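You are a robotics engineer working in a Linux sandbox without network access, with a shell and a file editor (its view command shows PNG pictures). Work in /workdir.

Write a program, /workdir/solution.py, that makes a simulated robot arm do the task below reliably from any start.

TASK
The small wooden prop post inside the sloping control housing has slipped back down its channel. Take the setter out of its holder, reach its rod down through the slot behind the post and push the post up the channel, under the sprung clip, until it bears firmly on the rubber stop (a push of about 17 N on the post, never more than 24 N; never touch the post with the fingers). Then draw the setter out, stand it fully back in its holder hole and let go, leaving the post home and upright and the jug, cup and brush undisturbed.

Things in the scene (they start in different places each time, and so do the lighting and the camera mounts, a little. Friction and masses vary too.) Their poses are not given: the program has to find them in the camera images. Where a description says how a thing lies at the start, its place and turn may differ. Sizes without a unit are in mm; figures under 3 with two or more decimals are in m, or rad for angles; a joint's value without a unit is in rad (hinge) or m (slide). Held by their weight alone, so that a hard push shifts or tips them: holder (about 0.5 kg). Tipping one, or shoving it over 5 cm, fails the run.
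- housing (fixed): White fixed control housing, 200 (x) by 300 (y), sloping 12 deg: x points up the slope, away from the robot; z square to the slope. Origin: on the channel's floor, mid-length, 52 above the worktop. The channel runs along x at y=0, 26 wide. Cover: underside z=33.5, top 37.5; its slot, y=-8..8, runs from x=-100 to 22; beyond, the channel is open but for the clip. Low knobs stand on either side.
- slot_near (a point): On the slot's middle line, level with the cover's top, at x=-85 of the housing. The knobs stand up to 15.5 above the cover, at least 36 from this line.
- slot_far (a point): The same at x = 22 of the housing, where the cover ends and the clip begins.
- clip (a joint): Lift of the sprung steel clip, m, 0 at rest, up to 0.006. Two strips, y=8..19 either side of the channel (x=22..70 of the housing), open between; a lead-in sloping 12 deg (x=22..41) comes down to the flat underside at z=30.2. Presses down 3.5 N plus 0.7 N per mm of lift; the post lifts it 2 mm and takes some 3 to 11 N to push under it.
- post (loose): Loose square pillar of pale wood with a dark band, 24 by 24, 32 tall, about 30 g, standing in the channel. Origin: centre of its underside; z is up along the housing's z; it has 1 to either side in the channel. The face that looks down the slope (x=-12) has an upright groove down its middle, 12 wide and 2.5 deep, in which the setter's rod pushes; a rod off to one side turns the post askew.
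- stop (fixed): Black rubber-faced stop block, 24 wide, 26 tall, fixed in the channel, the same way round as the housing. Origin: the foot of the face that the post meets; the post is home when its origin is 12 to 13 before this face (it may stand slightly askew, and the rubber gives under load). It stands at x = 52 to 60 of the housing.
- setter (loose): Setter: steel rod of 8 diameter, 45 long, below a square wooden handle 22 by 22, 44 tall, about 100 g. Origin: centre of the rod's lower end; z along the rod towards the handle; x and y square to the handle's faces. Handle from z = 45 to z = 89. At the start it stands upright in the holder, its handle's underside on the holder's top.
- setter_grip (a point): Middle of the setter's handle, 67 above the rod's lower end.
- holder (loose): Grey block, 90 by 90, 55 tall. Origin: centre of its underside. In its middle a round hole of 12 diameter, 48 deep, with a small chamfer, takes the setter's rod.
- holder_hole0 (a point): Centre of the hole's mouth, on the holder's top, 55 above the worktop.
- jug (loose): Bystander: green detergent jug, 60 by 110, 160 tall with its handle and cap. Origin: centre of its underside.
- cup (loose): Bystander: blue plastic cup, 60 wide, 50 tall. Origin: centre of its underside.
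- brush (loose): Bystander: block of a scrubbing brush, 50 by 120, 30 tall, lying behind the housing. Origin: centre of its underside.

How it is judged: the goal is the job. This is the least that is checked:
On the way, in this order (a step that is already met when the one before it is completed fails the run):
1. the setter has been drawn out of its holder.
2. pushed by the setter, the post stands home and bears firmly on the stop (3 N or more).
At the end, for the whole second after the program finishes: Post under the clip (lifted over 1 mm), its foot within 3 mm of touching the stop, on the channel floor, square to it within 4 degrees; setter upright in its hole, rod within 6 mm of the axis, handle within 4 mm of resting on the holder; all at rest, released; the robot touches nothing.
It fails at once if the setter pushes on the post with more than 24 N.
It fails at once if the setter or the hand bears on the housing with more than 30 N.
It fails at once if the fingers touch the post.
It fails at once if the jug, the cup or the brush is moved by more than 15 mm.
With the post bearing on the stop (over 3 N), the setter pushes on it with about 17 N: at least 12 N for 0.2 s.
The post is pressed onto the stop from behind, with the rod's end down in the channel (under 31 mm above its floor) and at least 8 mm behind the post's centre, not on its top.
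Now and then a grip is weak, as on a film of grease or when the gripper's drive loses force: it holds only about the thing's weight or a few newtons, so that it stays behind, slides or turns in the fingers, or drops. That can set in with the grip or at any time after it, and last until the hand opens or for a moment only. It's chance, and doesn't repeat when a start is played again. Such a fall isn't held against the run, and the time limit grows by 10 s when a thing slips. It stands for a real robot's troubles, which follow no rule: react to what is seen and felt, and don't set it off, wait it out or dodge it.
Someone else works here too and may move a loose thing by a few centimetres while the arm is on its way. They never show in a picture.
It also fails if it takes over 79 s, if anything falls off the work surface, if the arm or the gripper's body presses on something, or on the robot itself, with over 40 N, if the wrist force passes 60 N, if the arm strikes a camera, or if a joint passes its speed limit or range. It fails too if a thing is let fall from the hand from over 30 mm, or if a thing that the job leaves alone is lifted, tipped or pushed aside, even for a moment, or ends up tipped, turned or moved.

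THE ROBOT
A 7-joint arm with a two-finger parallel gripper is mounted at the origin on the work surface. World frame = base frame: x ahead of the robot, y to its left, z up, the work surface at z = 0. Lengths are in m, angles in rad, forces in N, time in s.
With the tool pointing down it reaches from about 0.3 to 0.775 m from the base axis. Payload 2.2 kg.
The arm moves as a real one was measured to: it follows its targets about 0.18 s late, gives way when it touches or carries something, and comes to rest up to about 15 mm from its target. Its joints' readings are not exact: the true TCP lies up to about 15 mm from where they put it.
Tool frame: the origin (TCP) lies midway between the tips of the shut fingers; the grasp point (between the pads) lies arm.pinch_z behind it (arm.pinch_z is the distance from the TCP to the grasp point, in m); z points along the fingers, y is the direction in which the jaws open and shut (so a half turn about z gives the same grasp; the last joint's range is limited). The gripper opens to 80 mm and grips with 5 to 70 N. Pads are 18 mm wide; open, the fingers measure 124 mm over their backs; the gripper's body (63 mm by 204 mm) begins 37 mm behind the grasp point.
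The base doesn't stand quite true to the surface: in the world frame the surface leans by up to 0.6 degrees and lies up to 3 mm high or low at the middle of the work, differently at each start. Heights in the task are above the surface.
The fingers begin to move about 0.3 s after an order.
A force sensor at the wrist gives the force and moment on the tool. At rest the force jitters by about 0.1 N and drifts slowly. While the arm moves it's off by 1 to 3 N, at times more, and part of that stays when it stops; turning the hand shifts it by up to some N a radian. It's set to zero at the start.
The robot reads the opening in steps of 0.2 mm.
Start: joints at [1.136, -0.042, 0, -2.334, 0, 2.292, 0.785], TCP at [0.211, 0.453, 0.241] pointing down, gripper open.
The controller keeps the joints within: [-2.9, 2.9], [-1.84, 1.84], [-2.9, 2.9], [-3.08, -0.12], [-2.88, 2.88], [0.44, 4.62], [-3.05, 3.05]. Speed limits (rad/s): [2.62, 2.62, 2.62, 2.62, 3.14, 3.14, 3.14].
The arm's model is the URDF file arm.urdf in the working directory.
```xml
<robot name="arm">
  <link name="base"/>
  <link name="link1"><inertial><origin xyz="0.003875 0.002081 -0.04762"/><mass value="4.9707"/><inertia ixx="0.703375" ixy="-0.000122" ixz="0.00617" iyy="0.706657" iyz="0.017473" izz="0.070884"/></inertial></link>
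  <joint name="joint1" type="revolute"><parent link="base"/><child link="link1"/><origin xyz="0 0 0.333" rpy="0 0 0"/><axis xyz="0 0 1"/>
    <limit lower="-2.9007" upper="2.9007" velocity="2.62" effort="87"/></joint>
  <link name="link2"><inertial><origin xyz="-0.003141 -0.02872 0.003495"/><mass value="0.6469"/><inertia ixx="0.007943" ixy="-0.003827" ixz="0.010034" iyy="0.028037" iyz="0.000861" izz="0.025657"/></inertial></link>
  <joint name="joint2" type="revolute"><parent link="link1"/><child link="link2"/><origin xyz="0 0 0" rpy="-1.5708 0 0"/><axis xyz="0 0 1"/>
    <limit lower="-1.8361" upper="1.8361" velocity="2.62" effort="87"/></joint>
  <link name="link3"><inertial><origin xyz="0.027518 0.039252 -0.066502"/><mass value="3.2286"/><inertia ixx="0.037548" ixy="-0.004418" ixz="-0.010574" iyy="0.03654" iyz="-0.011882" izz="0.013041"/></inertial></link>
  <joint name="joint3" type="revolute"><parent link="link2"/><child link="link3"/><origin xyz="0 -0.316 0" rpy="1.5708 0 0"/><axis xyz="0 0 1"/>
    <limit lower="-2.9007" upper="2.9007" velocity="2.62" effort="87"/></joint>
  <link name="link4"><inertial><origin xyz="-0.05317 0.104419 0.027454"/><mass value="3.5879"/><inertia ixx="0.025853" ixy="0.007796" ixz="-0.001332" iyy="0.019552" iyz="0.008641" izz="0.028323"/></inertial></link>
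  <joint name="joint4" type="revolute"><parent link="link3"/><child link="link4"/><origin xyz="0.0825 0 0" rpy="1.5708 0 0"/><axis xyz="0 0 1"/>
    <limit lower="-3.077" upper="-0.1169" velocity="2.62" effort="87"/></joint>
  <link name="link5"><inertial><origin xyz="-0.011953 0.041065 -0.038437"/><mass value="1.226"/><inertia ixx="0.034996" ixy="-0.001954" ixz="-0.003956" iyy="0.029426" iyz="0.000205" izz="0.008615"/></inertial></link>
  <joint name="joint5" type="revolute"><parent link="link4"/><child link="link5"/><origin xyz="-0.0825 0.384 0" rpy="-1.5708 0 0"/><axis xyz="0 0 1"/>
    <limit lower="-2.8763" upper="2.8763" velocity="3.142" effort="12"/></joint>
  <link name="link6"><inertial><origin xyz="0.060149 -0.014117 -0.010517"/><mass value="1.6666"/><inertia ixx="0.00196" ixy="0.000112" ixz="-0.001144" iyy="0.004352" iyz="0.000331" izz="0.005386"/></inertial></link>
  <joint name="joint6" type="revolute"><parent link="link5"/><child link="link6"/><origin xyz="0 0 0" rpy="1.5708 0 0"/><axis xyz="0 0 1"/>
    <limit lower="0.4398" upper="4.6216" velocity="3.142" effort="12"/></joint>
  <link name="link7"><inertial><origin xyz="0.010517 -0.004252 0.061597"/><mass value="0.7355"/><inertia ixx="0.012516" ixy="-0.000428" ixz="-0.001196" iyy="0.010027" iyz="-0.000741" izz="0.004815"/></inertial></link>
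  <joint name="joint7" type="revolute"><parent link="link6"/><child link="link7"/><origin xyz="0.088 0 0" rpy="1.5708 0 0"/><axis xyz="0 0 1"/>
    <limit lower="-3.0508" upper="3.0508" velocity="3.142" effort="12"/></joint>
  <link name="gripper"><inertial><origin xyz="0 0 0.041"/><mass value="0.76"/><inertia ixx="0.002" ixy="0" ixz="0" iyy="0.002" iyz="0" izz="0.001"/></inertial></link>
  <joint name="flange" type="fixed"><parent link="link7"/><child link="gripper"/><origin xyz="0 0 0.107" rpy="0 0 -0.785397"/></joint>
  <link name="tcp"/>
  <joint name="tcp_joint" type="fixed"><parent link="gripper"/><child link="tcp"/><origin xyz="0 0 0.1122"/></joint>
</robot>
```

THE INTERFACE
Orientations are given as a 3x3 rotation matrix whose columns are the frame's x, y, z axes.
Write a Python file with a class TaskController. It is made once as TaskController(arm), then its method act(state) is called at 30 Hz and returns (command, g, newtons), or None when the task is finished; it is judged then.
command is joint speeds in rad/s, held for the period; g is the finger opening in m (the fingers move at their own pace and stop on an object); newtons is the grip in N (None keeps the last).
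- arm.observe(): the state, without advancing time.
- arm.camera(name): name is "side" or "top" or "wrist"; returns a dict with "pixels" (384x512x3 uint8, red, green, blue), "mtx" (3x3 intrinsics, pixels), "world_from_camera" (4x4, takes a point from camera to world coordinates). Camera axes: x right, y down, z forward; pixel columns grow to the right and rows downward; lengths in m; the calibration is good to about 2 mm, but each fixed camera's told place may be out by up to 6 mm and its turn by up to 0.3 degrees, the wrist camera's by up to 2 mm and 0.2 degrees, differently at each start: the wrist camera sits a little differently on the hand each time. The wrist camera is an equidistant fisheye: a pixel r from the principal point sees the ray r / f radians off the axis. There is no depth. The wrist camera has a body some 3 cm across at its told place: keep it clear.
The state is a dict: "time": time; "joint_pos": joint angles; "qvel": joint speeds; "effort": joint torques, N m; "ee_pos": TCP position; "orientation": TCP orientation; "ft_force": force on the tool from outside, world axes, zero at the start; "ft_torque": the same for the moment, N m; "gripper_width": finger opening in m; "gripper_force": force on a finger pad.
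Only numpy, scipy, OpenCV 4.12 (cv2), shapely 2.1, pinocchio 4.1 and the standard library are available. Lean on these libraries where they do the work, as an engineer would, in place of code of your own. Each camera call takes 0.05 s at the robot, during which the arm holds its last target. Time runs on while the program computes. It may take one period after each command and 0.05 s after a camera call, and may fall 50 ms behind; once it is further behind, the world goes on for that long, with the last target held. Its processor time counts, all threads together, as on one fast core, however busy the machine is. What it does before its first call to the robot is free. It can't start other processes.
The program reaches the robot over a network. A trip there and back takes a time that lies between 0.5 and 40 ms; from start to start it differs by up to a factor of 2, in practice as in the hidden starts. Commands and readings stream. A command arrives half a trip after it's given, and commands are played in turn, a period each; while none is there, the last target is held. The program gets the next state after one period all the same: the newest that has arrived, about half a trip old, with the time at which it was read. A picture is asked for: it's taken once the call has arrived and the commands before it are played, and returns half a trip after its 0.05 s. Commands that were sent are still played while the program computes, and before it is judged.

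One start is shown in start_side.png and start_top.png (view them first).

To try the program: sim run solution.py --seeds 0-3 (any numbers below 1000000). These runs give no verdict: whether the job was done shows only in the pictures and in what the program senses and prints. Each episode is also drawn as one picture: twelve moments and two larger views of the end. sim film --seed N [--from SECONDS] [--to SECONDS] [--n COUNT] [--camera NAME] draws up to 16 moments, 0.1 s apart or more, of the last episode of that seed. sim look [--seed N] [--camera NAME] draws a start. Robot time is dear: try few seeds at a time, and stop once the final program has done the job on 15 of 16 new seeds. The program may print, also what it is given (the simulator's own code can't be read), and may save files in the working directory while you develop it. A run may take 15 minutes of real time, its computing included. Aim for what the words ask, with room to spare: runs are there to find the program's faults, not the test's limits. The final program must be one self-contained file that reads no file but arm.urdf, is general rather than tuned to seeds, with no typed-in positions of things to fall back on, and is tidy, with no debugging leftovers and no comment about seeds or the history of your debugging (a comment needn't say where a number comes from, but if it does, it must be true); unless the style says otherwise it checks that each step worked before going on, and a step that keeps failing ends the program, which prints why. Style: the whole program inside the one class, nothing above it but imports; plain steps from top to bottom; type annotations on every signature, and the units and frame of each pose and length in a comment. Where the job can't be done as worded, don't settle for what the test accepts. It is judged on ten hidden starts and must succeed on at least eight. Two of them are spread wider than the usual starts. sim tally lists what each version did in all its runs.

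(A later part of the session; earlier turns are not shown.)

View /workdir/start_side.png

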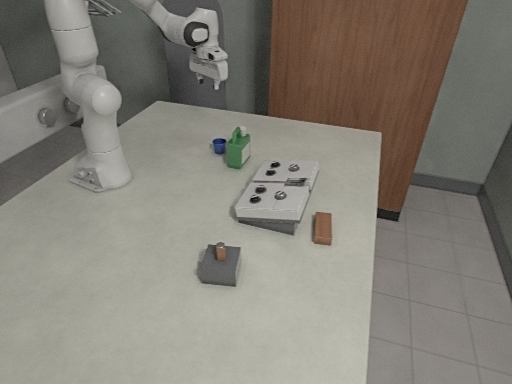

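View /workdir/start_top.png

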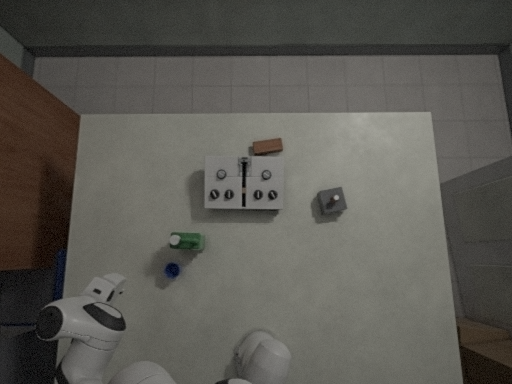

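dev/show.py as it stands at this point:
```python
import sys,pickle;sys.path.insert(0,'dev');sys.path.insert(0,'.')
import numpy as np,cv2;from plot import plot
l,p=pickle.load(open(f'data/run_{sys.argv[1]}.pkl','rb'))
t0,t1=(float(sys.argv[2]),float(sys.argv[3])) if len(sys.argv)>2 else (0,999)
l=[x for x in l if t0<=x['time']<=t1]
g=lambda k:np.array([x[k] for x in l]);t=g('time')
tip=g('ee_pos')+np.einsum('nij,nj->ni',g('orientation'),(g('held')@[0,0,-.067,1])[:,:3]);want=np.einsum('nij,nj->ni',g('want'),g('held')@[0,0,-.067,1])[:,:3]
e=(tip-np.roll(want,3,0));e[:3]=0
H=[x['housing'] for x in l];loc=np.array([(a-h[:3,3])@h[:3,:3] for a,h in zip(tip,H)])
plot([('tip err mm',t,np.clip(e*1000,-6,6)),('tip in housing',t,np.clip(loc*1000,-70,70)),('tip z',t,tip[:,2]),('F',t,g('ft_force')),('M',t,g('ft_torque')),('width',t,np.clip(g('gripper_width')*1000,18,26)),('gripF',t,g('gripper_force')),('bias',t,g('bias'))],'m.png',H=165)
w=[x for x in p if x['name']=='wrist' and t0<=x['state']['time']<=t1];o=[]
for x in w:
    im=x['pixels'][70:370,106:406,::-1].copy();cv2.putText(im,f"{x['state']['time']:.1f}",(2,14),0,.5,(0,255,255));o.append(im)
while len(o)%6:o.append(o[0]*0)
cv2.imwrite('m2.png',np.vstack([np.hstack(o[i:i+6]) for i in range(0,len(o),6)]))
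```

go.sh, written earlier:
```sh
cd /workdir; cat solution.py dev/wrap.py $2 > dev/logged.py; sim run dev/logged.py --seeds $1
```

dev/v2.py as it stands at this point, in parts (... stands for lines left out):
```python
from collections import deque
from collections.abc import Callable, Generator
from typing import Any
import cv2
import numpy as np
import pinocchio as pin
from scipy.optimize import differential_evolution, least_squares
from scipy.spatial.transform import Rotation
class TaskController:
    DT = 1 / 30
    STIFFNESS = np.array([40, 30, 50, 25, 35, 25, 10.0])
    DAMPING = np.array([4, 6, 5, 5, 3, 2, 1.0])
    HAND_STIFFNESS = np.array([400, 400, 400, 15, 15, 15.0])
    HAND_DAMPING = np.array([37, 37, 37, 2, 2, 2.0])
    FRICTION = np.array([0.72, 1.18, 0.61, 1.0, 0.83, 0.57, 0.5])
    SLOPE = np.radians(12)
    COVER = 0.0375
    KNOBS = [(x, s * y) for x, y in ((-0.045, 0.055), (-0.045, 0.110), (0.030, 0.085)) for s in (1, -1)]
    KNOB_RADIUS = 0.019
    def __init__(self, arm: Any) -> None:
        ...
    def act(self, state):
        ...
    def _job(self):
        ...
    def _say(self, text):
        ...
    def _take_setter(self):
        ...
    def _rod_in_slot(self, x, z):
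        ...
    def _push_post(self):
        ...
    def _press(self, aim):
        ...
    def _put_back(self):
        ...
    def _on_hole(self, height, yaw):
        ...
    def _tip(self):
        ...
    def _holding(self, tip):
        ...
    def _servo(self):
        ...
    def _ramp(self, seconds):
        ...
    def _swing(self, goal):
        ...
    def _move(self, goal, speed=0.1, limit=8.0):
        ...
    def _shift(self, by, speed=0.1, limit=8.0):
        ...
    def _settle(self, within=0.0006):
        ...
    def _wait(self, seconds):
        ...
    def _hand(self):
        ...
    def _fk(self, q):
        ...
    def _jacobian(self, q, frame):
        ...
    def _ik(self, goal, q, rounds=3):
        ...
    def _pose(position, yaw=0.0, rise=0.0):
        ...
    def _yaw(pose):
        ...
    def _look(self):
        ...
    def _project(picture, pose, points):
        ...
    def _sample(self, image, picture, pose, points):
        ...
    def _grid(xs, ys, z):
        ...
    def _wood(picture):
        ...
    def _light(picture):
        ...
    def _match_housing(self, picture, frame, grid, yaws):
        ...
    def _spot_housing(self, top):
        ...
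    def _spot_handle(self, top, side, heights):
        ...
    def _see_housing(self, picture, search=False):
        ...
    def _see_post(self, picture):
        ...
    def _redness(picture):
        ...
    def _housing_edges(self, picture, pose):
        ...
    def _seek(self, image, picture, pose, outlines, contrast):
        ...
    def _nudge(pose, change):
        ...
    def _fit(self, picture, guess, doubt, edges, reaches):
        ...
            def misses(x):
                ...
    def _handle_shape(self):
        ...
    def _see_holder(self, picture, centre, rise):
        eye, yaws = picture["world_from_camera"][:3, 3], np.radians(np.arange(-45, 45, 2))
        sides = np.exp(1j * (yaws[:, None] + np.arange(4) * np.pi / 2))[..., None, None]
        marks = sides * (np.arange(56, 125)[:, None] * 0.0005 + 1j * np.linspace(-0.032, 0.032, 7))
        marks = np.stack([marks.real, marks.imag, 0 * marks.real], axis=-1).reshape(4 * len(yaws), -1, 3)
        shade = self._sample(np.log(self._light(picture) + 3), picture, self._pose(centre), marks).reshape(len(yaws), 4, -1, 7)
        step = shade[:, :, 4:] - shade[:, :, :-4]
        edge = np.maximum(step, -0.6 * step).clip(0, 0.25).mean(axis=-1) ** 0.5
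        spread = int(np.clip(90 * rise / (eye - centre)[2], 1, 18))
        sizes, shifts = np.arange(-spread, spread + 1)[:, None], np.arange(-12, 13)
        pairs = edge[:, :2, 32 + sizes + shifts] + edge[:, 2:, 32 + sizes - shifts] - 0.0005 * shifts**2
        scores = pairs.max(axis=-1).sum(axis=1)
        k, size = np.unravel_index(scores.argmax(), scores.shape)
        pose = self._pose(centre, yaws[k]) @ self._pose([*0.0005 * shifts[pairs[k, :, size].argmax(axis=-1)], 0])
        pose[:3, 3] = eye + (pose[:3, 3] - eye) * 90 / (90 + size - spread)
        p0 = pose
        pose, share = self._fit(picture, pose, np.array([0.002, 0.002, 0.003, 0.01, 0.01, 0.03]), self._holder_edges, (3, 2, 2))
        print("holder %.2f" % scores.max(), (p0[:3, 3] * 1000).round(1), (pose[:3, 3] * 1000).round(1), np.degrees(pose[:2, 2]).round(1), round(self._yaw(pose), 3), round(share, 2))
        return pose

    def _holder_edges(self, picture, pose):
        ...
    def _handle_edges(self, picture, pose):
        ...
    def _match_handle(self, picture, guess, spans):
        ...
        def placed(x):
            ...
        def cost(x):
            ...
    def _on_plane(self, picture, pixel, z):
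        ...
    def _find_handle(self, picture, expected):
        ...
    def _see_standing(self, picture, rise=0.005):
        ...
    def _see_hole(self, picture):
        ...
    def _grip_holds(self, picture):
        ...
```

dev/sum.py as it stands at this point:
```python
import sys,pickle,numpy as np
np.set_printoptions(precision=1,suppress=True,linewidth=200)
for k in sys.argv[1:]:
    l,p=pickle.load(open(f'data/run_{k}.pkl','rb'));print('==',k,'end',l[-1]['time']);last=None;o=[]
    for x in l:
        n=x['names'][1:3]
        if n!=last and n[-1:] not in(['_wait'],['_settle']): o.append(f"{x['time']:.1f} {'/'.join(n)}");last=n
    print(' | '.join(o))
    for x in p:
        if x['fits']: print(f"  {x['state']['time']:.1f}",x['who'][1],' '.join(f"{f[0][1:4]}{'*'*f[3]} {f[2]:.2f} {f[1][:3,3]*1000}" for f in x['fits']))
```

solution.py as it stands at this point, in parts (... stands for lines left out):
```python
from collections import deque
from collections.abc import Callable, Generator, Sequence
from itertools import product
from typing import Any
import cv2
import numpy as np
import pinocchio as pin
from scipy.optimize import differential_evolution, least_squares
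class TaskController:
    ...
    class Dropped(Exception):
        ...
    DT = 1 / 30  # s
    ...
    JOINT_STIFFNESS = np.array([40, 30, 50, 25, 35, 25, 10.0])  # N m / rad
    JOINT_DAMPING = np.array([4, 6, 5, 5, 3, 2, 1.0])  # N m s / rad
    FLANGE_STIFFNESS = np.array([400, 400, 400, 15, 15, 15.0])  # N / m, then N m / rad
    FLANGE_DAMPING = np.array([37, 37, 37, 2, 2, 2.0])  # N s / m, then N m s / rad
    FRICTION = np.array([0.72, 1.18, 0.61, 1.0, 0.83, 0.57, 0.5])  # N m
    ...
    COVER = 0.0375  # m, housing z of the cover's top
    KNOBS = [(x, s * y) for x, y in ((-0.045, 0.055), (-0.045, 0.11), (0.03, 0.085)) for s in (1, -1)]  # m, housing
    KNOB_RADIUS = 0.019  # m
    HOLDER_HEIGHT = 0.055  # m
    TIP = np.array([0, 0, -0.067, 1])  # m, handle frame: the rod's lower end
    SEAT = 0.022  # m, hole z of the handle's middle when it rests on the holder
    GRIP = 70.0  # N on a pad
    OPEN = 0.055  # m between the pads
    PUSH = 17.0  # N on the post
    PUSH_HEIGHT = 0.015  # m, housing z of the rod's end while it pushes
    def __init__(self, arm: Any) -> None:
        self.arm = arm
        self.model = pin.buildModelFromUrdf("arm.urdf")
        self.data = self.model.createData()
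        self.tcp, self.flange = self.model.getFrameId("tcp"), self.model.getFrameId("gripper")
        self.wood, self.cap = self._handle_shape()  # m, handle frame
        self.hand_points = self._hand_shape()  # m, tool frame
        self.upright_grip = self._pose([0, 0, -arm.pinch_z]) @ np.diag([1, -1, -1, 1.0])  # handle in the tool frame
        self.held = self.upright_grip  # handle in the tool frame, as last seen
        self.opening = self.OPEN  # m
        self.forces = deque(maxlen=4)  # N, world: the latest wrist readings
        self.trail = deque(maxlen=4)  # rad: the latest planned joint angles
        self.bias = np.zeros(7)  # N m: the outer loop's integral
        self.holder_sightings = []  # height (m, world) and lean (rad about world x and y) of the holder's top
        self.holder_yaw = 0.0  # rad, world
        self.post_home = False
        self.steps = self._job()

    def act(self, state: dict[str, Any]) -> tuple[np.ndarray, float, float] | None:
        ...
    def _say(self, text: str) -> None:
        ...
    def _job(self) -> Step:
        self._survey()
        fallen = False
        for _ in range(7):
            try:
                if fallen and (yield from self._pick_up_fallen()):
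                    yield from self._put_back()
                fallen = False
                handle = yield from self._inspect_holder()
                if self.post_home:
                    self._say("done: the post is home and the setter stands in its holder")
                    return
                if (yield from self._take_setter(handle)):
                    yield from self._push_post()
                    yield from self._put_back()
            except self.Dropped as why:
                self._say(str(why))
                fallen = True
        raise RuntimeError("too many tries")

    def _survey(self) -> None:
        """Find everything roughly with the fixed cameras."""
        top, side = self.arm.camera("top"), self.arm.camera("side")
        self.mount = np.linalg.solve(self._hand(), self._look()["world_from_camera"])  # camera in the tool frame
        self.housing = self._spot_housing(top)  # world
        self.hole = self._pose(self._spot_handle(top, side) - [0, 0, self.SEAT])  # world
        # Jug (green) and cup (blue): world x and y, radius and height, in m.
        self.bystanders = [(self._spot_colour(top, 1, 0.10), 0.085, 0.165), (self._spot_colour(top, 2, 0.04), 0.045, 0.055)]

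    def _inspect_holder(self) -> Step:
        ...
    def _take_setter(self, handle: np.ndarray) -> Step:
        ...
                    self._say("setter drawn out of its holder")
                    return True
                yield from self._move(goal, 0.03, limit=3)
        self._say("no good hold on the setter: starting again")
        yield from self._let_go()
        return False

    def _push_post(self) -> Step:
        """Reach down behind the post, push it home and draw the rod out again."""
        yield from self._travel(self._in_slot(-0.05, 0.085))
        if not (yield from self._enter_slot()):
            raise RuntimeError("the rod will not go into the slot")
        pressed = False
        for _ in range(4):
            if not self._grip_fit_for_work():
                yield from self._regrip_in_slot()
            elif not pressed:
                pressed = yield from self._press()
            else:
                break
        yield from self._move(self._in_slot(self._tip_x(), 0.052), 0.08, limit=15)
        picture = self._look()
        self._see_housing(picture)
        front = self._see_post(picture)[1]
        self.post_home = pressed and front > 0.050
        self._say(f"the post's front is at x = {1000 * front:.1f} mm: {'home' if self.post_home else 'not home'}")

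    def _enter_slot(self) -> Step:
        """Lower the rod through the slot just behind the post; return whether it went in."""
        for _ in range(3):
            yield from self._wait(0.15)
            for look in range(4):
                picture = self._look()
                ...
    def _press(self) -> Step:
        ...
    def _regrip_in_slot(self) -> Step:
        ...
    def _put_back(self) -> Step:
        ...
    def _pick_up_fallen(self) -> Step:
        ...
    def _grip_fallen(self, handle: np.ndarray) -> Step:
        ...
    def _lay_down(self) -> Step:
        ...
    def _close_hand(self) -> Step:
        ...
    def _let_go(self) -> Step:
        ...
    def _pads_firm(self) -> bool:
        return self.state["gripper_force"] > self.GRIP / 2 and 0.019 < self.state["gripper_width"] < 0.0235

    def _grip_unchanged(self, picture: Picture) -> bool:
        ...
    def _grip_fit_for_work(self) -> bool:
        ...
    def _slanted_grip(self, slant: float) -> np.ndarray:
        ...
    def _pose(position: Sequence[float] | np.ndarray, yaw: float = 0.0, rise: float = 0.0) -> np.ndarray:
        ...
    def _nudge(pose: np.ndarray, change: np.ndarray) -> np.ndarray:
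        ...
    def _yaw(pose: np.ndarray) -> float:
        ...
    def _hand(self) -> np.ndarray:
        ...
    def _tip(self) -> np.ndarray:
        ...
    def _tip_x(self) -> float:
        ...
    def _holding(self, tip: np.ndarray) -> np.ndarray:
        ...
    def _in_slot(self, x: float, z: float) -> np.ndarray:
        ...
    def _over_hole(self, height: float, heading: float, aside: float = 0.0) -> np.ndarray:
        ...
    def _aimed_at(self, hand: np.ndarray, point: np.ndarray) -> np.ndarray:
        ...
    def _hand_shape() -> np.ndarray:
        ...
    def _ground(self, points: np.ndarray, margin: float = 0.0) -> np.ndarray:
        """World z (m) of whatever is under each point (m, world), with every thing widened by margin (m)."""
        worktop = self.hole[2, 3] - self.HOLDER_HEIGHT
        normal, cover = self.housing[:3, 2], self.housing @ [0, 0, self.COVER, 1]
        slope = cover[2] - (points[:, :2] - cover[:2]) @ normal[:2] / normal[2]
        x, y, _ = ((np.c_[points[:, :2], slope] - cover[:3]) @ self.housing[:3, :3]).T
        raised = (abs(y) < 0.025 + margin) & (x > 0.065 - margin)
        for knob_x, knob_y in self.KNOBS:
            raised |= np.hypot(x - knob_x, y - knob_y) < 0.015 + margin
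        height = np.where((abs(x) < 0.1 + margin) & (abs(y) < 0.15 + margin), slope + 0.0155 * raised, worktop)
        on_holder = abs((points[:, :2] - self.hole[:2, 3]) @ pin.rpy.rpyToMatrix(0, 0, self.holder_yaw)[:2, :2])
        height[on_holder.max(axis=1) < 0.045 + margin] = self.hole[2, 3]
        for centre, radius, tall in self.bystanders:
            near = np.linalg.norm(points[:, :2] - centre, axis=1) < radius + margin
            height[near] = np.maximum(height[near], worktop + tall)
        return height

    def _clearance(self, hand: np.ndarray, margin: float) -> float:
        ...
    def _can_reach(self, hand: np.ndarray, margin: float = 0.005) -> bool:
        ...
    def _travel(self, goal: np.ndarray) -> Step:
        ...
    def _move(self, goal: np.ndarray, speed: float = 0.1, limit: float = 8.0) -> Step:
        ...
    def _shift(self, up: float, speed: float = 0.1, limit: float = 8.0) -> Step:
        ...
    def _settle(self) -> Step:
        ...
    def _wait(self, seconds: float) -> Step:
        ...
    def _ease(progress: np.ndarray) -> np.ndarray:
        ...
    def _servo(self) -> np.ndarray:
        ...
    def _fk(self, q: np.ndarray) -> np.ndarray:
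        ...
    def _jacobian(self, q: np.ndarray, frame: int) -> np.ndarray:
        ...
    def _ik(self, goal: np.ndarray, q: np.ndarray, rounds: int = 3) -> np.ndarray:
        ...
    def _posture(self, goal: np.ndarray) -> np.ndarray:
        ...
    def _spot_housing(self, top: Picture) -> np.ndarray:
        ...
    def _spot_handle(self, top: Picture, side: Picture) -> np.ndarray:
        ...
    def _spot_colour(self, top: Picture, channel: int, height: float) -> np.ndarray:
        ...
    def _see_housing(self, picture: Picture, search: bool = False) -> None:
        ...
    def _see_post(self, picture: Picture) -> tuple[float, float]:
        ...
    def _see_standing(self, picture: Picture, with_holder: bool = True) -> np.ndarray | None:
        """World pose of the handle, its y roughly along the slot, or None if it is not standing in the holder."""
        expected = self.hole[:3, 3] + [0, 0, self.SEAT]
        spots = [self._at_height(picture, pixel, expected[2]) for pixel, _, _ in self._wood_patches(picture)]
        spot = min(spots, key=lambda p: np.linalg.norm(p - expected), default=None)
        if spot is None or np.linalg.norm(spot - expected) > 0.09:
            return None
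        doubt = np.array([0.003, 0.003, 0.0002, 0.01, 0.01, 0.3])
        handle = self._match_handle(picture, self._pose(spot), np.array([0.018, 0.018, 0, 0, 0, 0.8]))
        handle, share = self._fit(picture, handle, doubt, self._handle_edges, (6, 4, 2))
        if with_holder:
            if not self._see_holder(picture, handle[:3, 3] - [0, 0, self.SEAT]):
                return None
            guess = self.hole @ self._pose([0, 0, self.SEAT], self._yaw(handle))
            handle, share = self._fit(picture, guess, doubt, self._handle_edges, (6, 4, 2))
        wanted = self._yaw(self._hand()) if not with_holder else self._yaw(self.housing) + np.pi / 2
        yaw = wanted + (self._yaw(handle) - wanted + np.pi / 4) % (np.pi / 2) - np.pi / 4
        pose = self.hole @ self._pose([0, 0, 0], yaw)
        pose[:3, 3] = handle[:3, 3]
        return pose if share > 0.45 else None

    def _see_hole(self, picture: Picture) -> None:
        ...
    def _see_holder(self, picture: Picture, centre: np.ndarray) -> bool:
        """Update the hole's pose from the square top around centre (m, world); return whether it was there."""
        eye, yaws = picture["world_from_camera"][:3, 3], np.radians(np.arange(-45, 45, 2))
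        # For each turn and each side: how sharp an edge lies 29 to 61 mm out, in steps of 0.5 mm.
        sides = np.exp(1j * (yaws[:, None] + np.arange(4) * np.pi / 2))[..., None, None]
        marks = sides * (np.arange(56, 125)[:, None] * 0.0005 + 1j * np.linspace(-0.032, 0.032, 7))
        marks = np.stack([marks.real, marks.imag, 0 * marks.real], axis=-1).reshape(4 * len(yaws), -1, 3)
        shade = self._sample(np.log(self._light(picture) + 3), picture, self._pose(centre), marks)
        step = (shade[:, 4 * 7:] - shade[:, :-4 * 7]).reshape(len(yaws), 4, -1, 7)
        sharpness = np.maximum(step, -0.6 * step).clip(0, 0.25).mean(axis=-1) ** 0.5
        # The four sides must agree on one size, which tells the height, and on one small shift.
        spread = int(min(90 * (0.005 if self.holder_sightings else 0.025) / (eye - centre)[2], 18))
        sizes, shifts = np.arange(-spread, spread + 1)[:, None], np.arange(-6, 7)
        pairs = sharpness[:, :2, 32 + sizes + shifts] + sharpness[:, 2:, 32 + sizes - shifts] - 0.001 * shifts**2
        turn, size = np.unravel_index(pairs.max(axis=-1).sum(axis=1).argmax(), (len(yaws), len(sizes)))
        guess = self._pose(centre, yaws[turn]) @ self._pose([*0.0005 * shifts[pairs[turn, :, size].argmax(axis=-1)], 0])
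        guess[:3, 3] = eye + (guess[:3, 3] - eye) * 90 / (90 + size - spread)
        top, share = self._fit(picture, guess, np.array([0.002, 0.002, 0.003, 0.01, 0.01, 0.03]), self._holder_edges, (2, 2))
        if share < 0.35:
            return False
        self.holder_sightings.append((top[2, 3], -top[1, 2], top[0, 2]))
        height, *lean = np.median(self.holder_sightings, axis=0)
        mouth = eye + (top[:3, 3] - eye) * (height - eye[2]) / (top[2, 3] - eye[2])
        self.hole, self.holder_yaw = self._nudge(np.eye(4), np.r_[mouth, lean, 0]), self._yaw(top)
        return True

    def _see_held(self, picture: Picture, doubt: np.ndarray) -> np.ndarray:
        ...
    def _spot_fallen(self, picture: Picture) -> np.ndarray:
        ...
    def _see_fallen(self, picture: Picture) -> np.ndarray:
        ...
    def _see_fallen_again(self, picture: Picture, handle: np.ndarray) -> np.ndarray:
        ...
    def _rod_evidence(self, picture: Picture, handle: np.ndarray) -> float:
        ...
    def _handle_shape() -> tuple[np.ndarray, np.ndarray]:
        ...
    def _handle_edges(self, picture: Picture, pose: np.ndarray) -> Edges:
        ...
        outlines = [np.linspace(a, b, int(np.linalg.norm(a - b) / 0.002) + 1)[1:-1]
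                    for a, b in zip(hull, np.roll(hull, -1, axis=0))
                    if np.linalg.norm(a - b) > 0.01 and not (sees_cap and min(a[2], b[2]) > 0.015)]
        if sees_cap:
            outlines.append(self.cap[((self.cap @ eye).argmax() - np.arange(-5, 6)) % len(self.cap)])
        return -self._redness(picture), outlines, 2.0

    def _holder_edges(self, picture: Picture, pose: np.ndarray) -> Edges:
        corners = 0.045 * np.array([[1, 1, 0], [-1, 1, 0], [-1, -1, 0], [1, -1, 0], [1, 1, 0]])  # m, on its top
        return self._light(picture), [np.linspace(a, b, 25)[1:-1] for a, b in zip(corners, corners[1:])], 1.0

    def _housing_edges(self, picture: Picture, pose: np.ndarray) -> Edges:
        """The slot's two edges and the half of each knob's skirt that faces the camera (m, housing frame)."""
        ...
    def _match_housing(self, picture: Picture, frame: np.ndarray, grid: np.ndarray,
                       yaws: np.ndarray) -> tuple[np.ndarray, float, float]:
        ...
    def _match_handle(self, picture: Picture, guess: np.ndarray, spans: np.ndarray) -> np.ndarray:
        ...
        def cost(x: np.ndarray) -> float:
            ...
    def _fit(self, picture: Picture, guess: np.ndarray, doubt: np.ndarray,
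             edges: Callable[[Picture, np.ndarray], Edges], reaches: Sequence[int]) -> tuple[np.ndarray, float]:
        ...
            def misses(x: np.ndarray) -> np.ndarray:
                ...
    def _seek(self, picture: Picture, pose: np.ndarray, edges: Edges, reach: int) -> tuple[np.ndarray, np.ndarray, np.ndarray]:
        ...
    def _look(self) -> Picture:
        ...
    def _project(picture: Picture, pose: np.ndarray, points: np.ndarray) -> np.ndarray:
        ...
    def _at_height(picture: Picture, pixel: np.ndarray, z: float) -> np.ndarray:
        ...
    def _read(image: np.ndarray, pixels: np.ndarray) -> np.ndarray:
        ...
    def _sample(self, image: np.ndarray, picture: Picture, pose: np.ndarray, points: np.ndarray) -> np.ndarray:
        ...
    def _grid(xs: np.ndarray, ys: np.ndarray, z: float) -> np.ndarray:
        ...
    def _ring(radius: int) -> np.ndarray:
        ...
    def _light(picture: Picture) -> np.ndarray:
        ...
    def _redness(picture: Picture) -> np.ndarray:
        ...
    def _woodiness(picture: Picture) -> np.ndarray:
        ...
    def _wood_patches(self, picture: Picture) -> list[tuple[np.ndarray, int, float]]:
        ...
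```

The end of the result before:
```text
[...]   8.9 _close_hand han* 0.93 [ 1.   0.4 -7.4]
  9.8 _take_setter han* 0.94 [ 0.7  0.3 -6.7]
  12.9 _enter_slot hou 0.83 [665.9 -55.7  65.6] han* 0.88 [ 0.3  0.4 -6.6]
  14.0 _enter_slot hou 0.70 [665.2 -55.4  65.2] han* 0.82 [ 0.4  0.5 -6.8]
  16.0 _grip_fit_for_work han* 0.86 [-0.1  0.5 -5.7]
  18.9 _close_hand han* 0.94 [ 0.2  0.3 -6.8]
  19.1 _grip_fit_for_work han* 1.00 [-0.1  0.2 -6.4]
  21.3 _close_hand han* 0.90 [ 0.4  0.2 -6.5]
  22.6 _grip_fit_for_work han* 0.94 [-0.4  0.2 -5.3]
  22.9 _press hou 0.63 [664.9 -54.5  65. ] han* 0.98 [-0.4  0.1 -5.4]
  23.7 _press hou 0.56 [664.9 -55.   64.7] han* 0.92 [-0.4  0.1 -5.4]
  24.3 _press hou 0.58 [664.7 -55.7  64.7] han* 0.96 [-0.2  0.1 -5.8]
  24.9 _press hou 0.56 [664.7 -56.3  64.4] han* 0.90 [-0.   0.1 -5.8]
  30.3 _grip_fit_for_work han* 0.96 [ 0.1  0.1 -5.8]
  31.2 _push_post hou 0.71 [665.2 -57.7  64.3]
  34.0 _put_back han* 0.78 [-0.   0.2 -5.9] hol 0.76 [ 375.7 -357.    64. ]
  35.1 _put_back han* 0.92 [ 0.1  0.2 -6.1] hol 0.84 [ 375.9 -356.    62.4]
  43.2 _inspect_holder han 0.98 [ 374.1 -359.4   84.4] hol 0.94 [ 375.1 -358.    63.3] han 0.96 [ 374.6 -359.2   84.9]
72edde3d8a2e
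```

```bash
cd /workdir; python3 dev/show.py 13899 8 31; cp m.png m3.png;  python3 dev/show.py 12507 0 8; cp m2.png m4.png; python3 dev/show.py 16299 3 14;  python3 -c "
import cv2,numpy as np
cv2.imwrite('m4.png',np.vstack([cv2.imread('m4.png'),cv2.imread('m2.png')]))"
```

View /workdir/m3.png

View /workdir/m.png

View /workdir/m4.png

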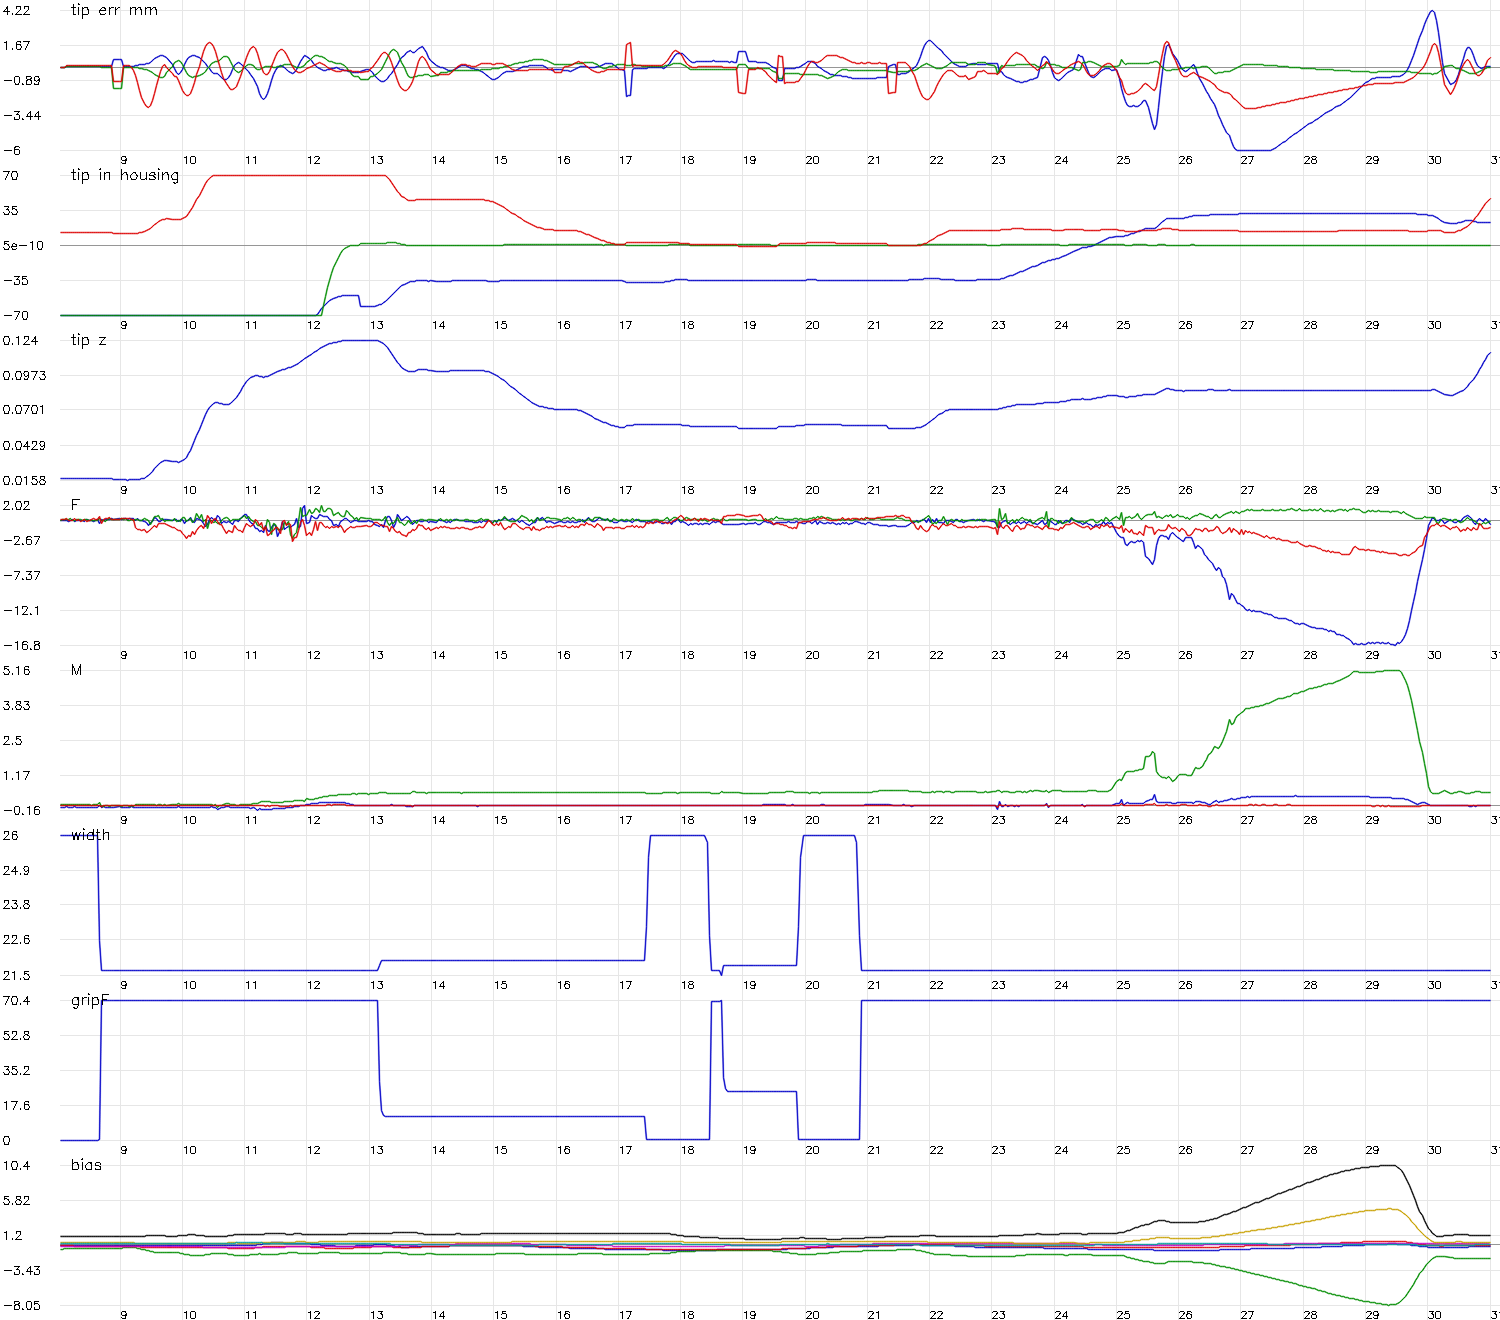

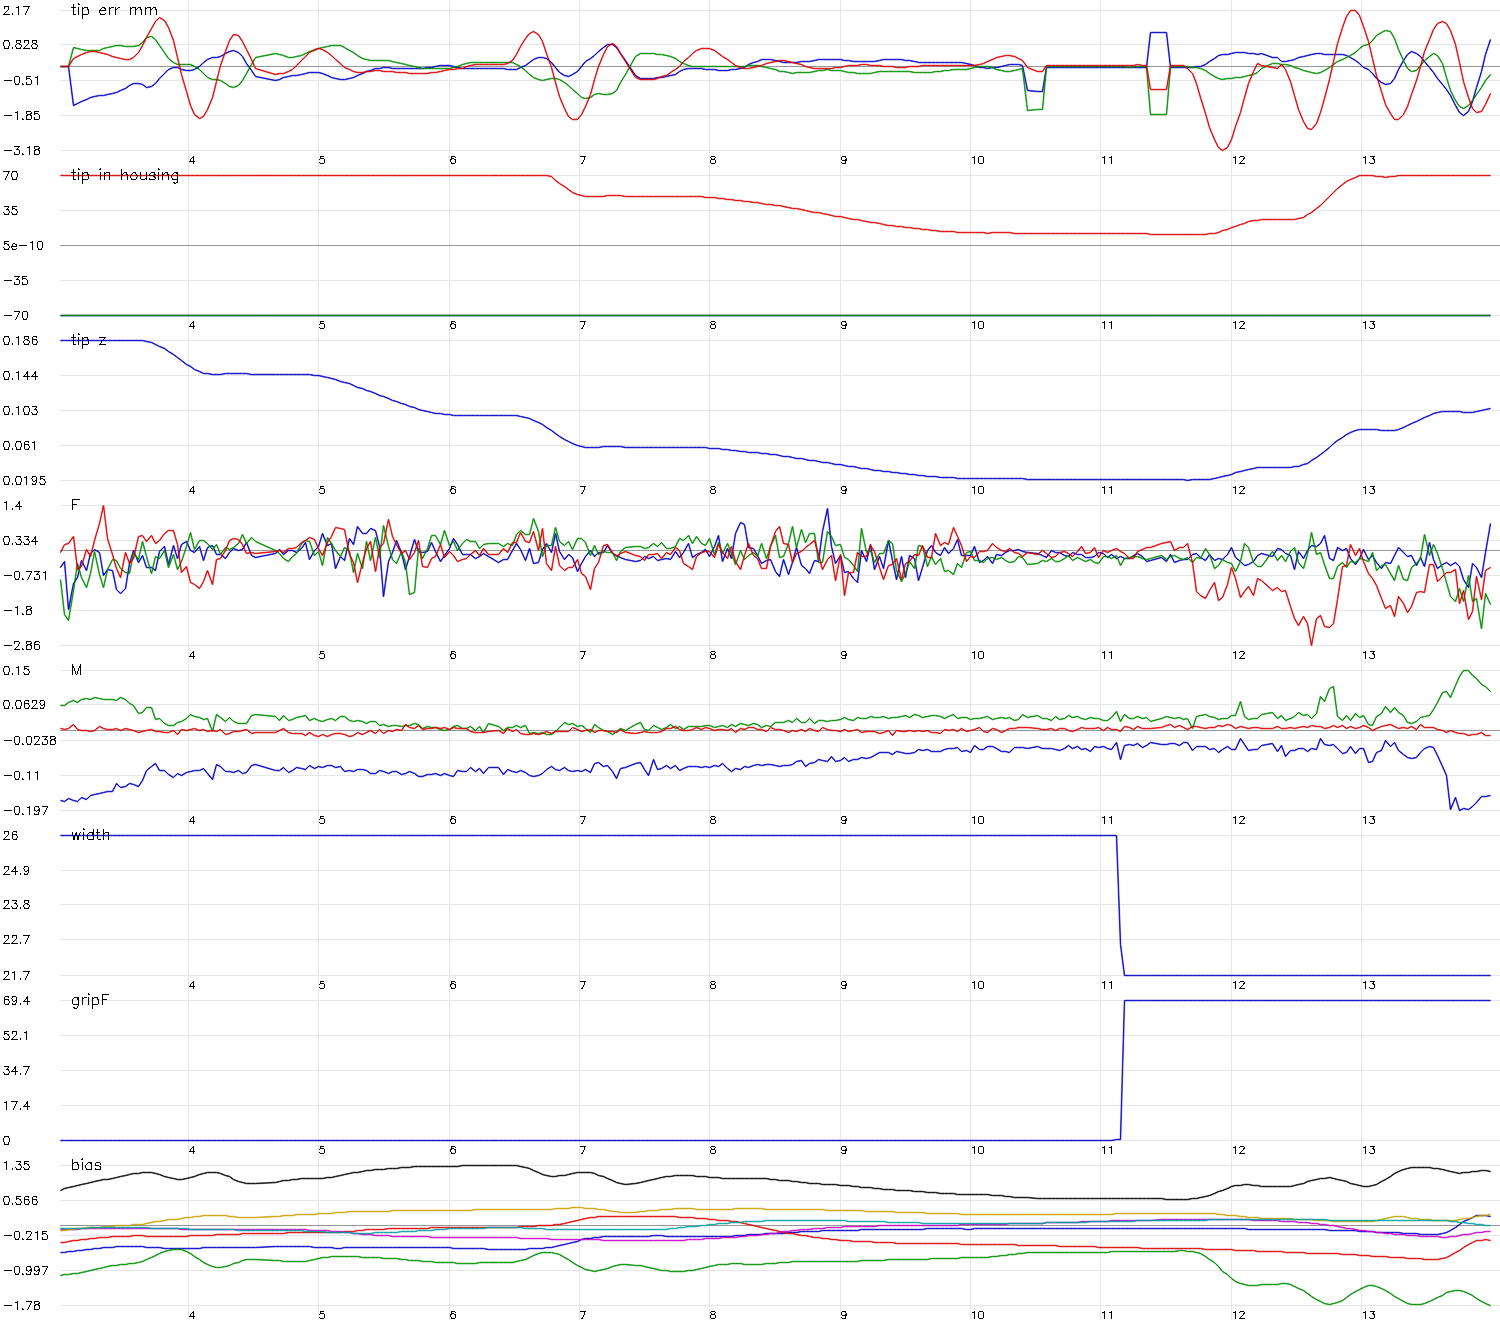

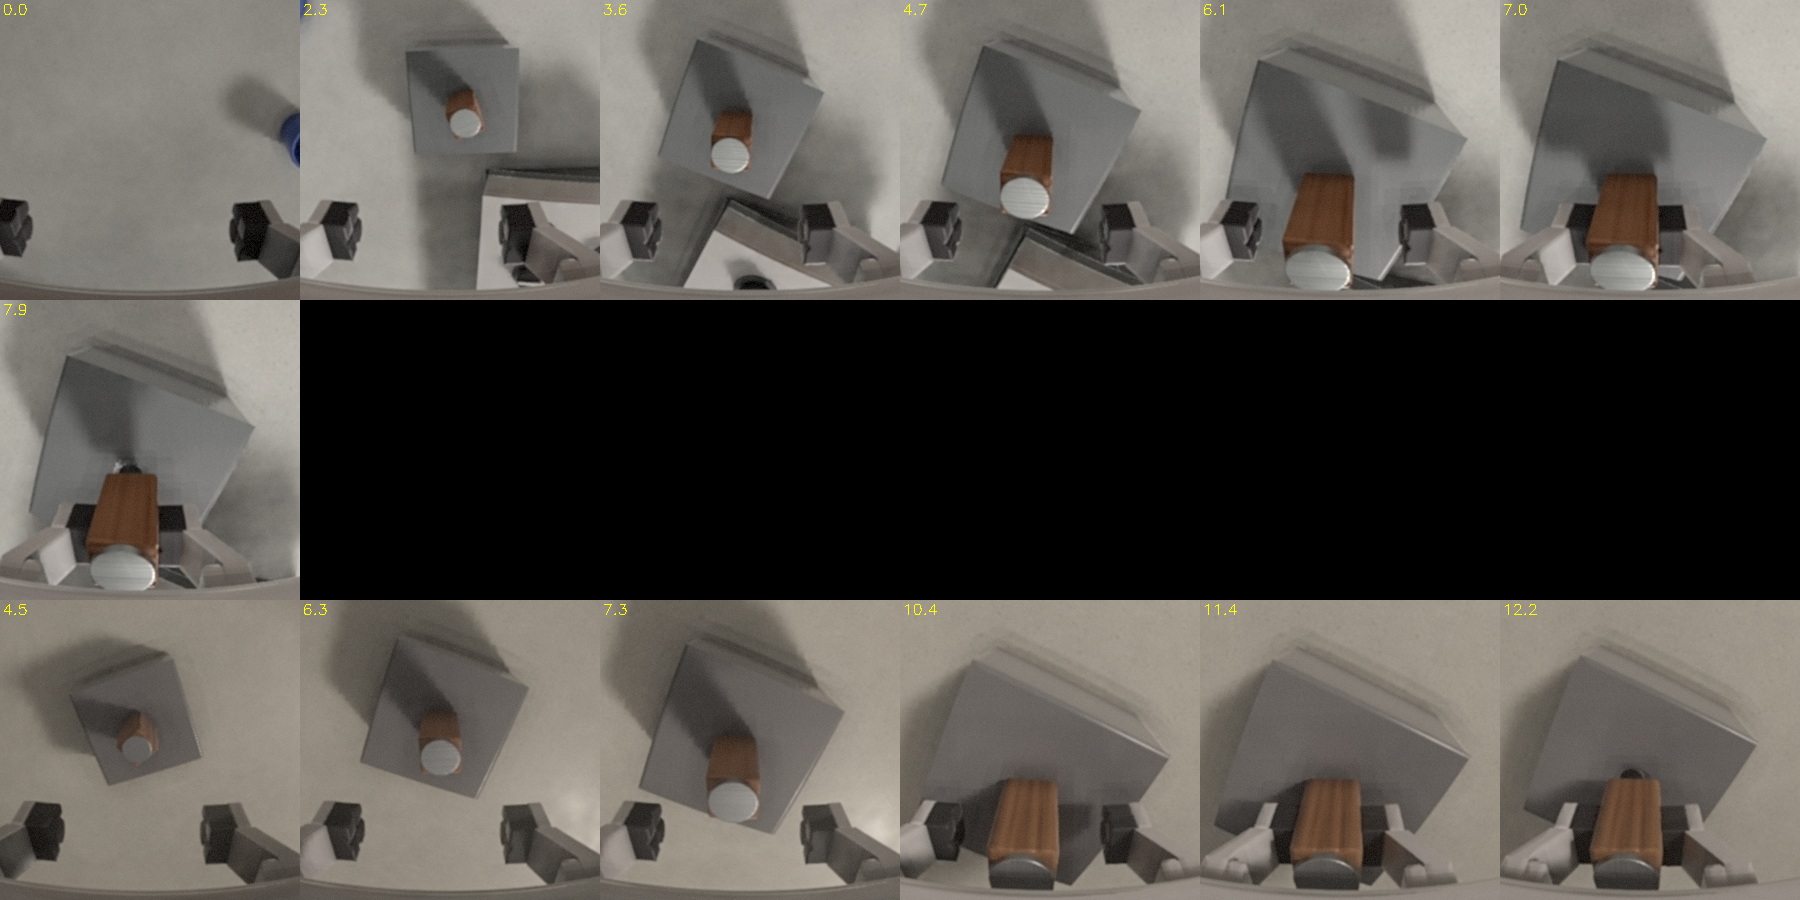

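```bash
cd /workdir; python3 - <<'E'
s=open('solution.py').read()
s=s.replace("""        wanted = self._yaw(self._hand()) if not with_holder else self._yaw(self.housing) + np.pi / 2
""","""        wanted = self._yaw(self._hand())
""").replace("World pose of the handle, its y roughly along the slot, or None","World pose of the handle, turned as near to the hand as its faces allow, or None")
s=s.replace('self.state["gripper_force"] > self.GRIP / 2','self.state["gripper_force"] > 0.8 * self.GRIP')
s=s.replace("""        turn, size = np.unravel_index(pairs.max(axis=-1).sum(axis=1).argmax(), (len(yaws), len(sizes)))
""","""        scores = pairs.max(axis=-1).sum(axis=1)
        self.dbg = scores.max()
        if scores.max() < 1.15:
            return False
        turn, size = np.unravel_index(scores.argmax(), scores.shape)
""").replace("""        top, share = self._fit(picture, guess, np.array([0.002, 0.002, 0.003, 0.01, 0.01, 0.03]), self._holder_edges, (2, 2))
        if share < 0.35:
            return False
""","""        top = self._fit(picture, guess, np.array([0.002, 0.002, 0.003, 0.01, 0.01, 0.03]), self._holder_edges, (2, 2))[0]
""")
open('solution.py','w').write(s)
E
cat > dev/replay.py <<'E'
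import sys,pickle,glob;sys.path.insert(0,'dev');sys.path.insert(0,'.')
import numpy as np,cv2
from solution import TaskController as B
np.set_printoptions(precision=2,suppress=True,linewidth=200)
class A: pinch_z=.0088
def load(k): return pickle.load(open(f'data/run_{k}.pkl' if '/' not in str(k) else k,'rb'))
def ctl(x):
    c=B(A);c.state=x['state'];c.held=x['held'];c.housing=x['housing'];c.hole=x['hole'];c.bystanders=x['bystanders'];c.holder_yaw=x['holder_yaw'];c.mount=x['mount'];c.holder_sightings=list(x['sightings']);c.plan=np.array(x['state']['joint_pos']);x['fisheye']=True
    return c
def draw(c,x,poses,k=2,size=None):
    im=cv2.resize(x['pixels'][...,::-1],None,fx=k,fy=k,interpolation=cv2.INTER_CUBIC);f=lambda u:np.round(u*k+(k-1)/2).astype('i4');x=dict(x,fisheye=True)
    for T,col in poses:
        cv2.polylines(im,[cv2.convexHull(f(c._project(x,T,c.wood)))],True,col);cv2.polylines(im,[f(c._project(x,T,np.array([[0,0,-.022],[0,0,-.067]])))],False,col)
    return im
def sheet(o,n,fn='m.png'):
    o=list(o)
    while len(o)%n:o.append(o[0]*0)
    cv2.imwrite(fn,np.vstack([np.hstack(o[i:i+n]) for i in range(0,len(o),n)]))
E
python3 - <<'E'
import sys;sys.path.insert(0,'/workdir/dev')
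from replay import *
for k in (12507,16299,47841,13899):
    l,p=load(k);o=[];f=[]
    for x in p:
        h=[q for q in x['fits'] if q[0]=='_holder_edges']
        if h:
            c=ctl(x);c._see_holder(x,h[0][1][:3,3]);o.append(c.dbg)
            for d in ([.03,.02,0],[-.02,.04,0],[0,-.1,0]): c=ctl(x);c._see_holder(x,h[0][1][:3,3]+d);f.append(c.dbg)
    print(k,np.array(o),np.array(f))
E
cat > dev/f1.py <<'E'
_FAULTS.update({24222:('_push_post',0.3,'drop'),15544:('_push_post',1.2,'drop'),22229:('_enter_slot',0.1,'drop'),14815:('_enter_slot',1.3,'drop'),46586:('_put_back',0.3,'drop'),480:('_put_back',2.6,'drop')})
E
bash dev/go.sh 0-5 dev/f1.py
```

```text
12507 [1.54 1.67 1.76 1.6  1.53 1.5 ] [0.96 1.34 1.25 0.99 1.22 1.24 1.12 1.35 1.23 0.82 1.05 1.22 0.87 1.04 1.34 0.92 1.05 1.09]
16299 [1.7  1.74 1.78 1.6  1.6  1.77] [1.06 1.29 0.67 1.11 1.16 0.84 1.23 1.18 0.85 0.9  1.11 1.35 1.02 1.07 1.49 0.93 1.21 0.67]
47841 [1.71 1.77 1.83 1.57 1.62 1.76] [0.94 1.07 0.69 0.89 1.17 0.7  0.97 1.24 0.88 0.73 1.06 1.29 0.89 1.08 1.25 0.9  1.14 0.6 ]
13899 [1.87 2.   1.98 1.7  1.79 1.87] [0.95 0.97 0.95 1.02 0.96 0.97 1.01 1.   1.06 0.81 0.91 1.01 0.92 0.89 1.13 0.91 0.96 0.81]
seed 0: ran (17.17 s, 0.38 s of it while the program computed)
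  peaks (forces smoothed over 0.04 s; joint_speed as a share of its limit): {'wrist_N': 2.05, 'joint_speed': 0.42}
  printed:
      8.3 s  setter drawn out of its holder
       INJECT ('_push_post', 0.3, 'drop') 8.6 ['_job', '_push_post', '_travel']
     10.2 s  the setter is not in the fingers
     15.4 s  giving up: cannot make out how the fallen setter lies
    LOG 24222
seed 1: ran (36.82 s, 0.19 s of it while the program computed)
  peaks (forces smoothed over 0.04 s; joint_speed as a share of its limit): {'wrist_N': 5.14, 'joint_speed': 0.47}
  printed:
     10.5 s  setter drawn out of its holder
       INJECT ('_push_post', 1.2, 'drop') 11.7 ['_job', '_push_post', '_travel']
     13.0 s  the setter is not in the fingers
     18.7 s  picking the setter up at 75 degrees to its rod
     35.5 s  giving up: cannot make out how the fallen setter lies
    LOG 15544
seed 2: ran (19.15 s, 0.25 s of it while the program computed)
  peaks (forces smoothed over 0.04 s; joint_speed as a share of its limit): {'wrist_N': 2.39, 'joint_speed': 0.45}
  printed:
      8.8 s  setter drawn out of its holder
       INJECT ('_enter_slot', 0.1, 'drop') 10.7 ['_job', '_push_post', '_enter_slot', '_wait']
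     11.8 s  the setter is not in the fingers
     17.6 s  giving up: the fallen setter lies where the hand cannot get at it
    LOG 22229
seed 3: ran (42.4 s, 0.23 s of it while the program computed)
  peaks (forces smoothed over 0.04 s; joint_speed as a share of its limit): {'wrist_N': 4.78, 'joint_speed': 0.53}
  printed:
     10.7 s  setter drawn out of its holder
       INJECT ('_enter_slot', 1.3, 'drop') 13.8 ['_job', '_push_post', '_enter_slot', '_move']
     15.9 s  the setter is not in the fingers
     21.8 s  picking the setter up at 75 degrees to its rod
     30.9 s  the setter has slipped 4 mm in the fingers
     41.0 s  giving up: the fallen setter is not to be seen
    LOG 14815
seed 4: ran (50.22 s, 0.19 s of it while the program computed)
  peaks (forces smoothed over 0.04 s; joint_speed as a share of its limit): {'wrist_N': 17.79, 'joint_speed': 0.38}
  printed:
      7.8 s  no good hold on the setter: starting again
     16.8 s  no good hold on the setter: starting again
     26.8 s  setter drawn out of its holder
     39.5 s  push ended at x = 35.1 mm with 16.8 N
     41.4 s  the post's front is at x = 58.0 mm: home
       INJECT ('_put_back', 0.3, 'drop') 41.7 ['_job', '_put_back', '_travel']
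     43.6 s  the setter is not in the fingers
     48.7 s  giving up: the fallen setter lies where the hand cannot get at it
    LOG 46586
seed 5: ran (48.12 s, 0.18 s of it while the program computed)
  peaks (forces smoothed over 0.04 s; joint_speed as a share of its limit): {'wrist_N': 22.97, 'joint_speed': 0.86}
  printed:
      8.7 s  setter drawn out of its holder
     21.8 s  push ended at x = 29.0 mm with 16.9 N
     23.6 s  the post's front is at x = 53.5 mm: home
       INJECT ('_put_back', 2.6, 'drop') 26.2 ['_job', '_put_back', '_wait']
     27.6 s  the setter is not in the fingers
     33.3 s  picking the setter up at 45 degrees to its rod
     41.9 s  the setter has slipped 4 mm in the fingers
     44.7 s  the setter has slipped 19 mm in the fingers
     46.8 s  the setter has slipped 31 mm in the fingers
    Traceback (most recent call last):
      File "/workdir/dev/logged.py", line 947, in act
        try: r=super().act(st)
               ~~~~~~~~~~~^^^^
      File "/workdir/dev/logged.py", line 82, in act
        next(self.steps)
        ~~~~^^^^^^^^^^^^
      File "/workdir/dev/logged.py", line 101, in _job
        yield from self._put_back()
      File "/workdir/dev/logged.py", line 252, in _put_back
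        self._see_hole(picture)
        ~~~~~~~~~~~~~~^^^^^^^^^
      File "/workdir/dev/logged.py", line 662, in _see_hole
        if not self._see_holder(picture, centre[:3]):
               ~~~~~~~~~~~~~~~~^^^^^^^^^^^^^^^^^^^^^
      File "/workdir/dev/logged.py", line 680, in _see_holder
        self.dbg = scores.max()
                   ~~~~~~~~~~^^
    ValueError: zero-size array to reduction operation maximum which has no identity
    
    LOG 480
seed 0 drawn, picture: /workdir/pics/film_45_0.png
seed 1 drawn, picture: /workdir/pics/film_45_1.png
seed 2 drawn, picture: /workdir/pics/film_45_2.png
seed 3 drawn, picture: /workdir/pics/film_45_3.png
seed 4 drawn, picture: /workdir/pics/film_45_4.png
seed 5 drawn, picture: /workdir/pics/film_45_5.png
6 run
```

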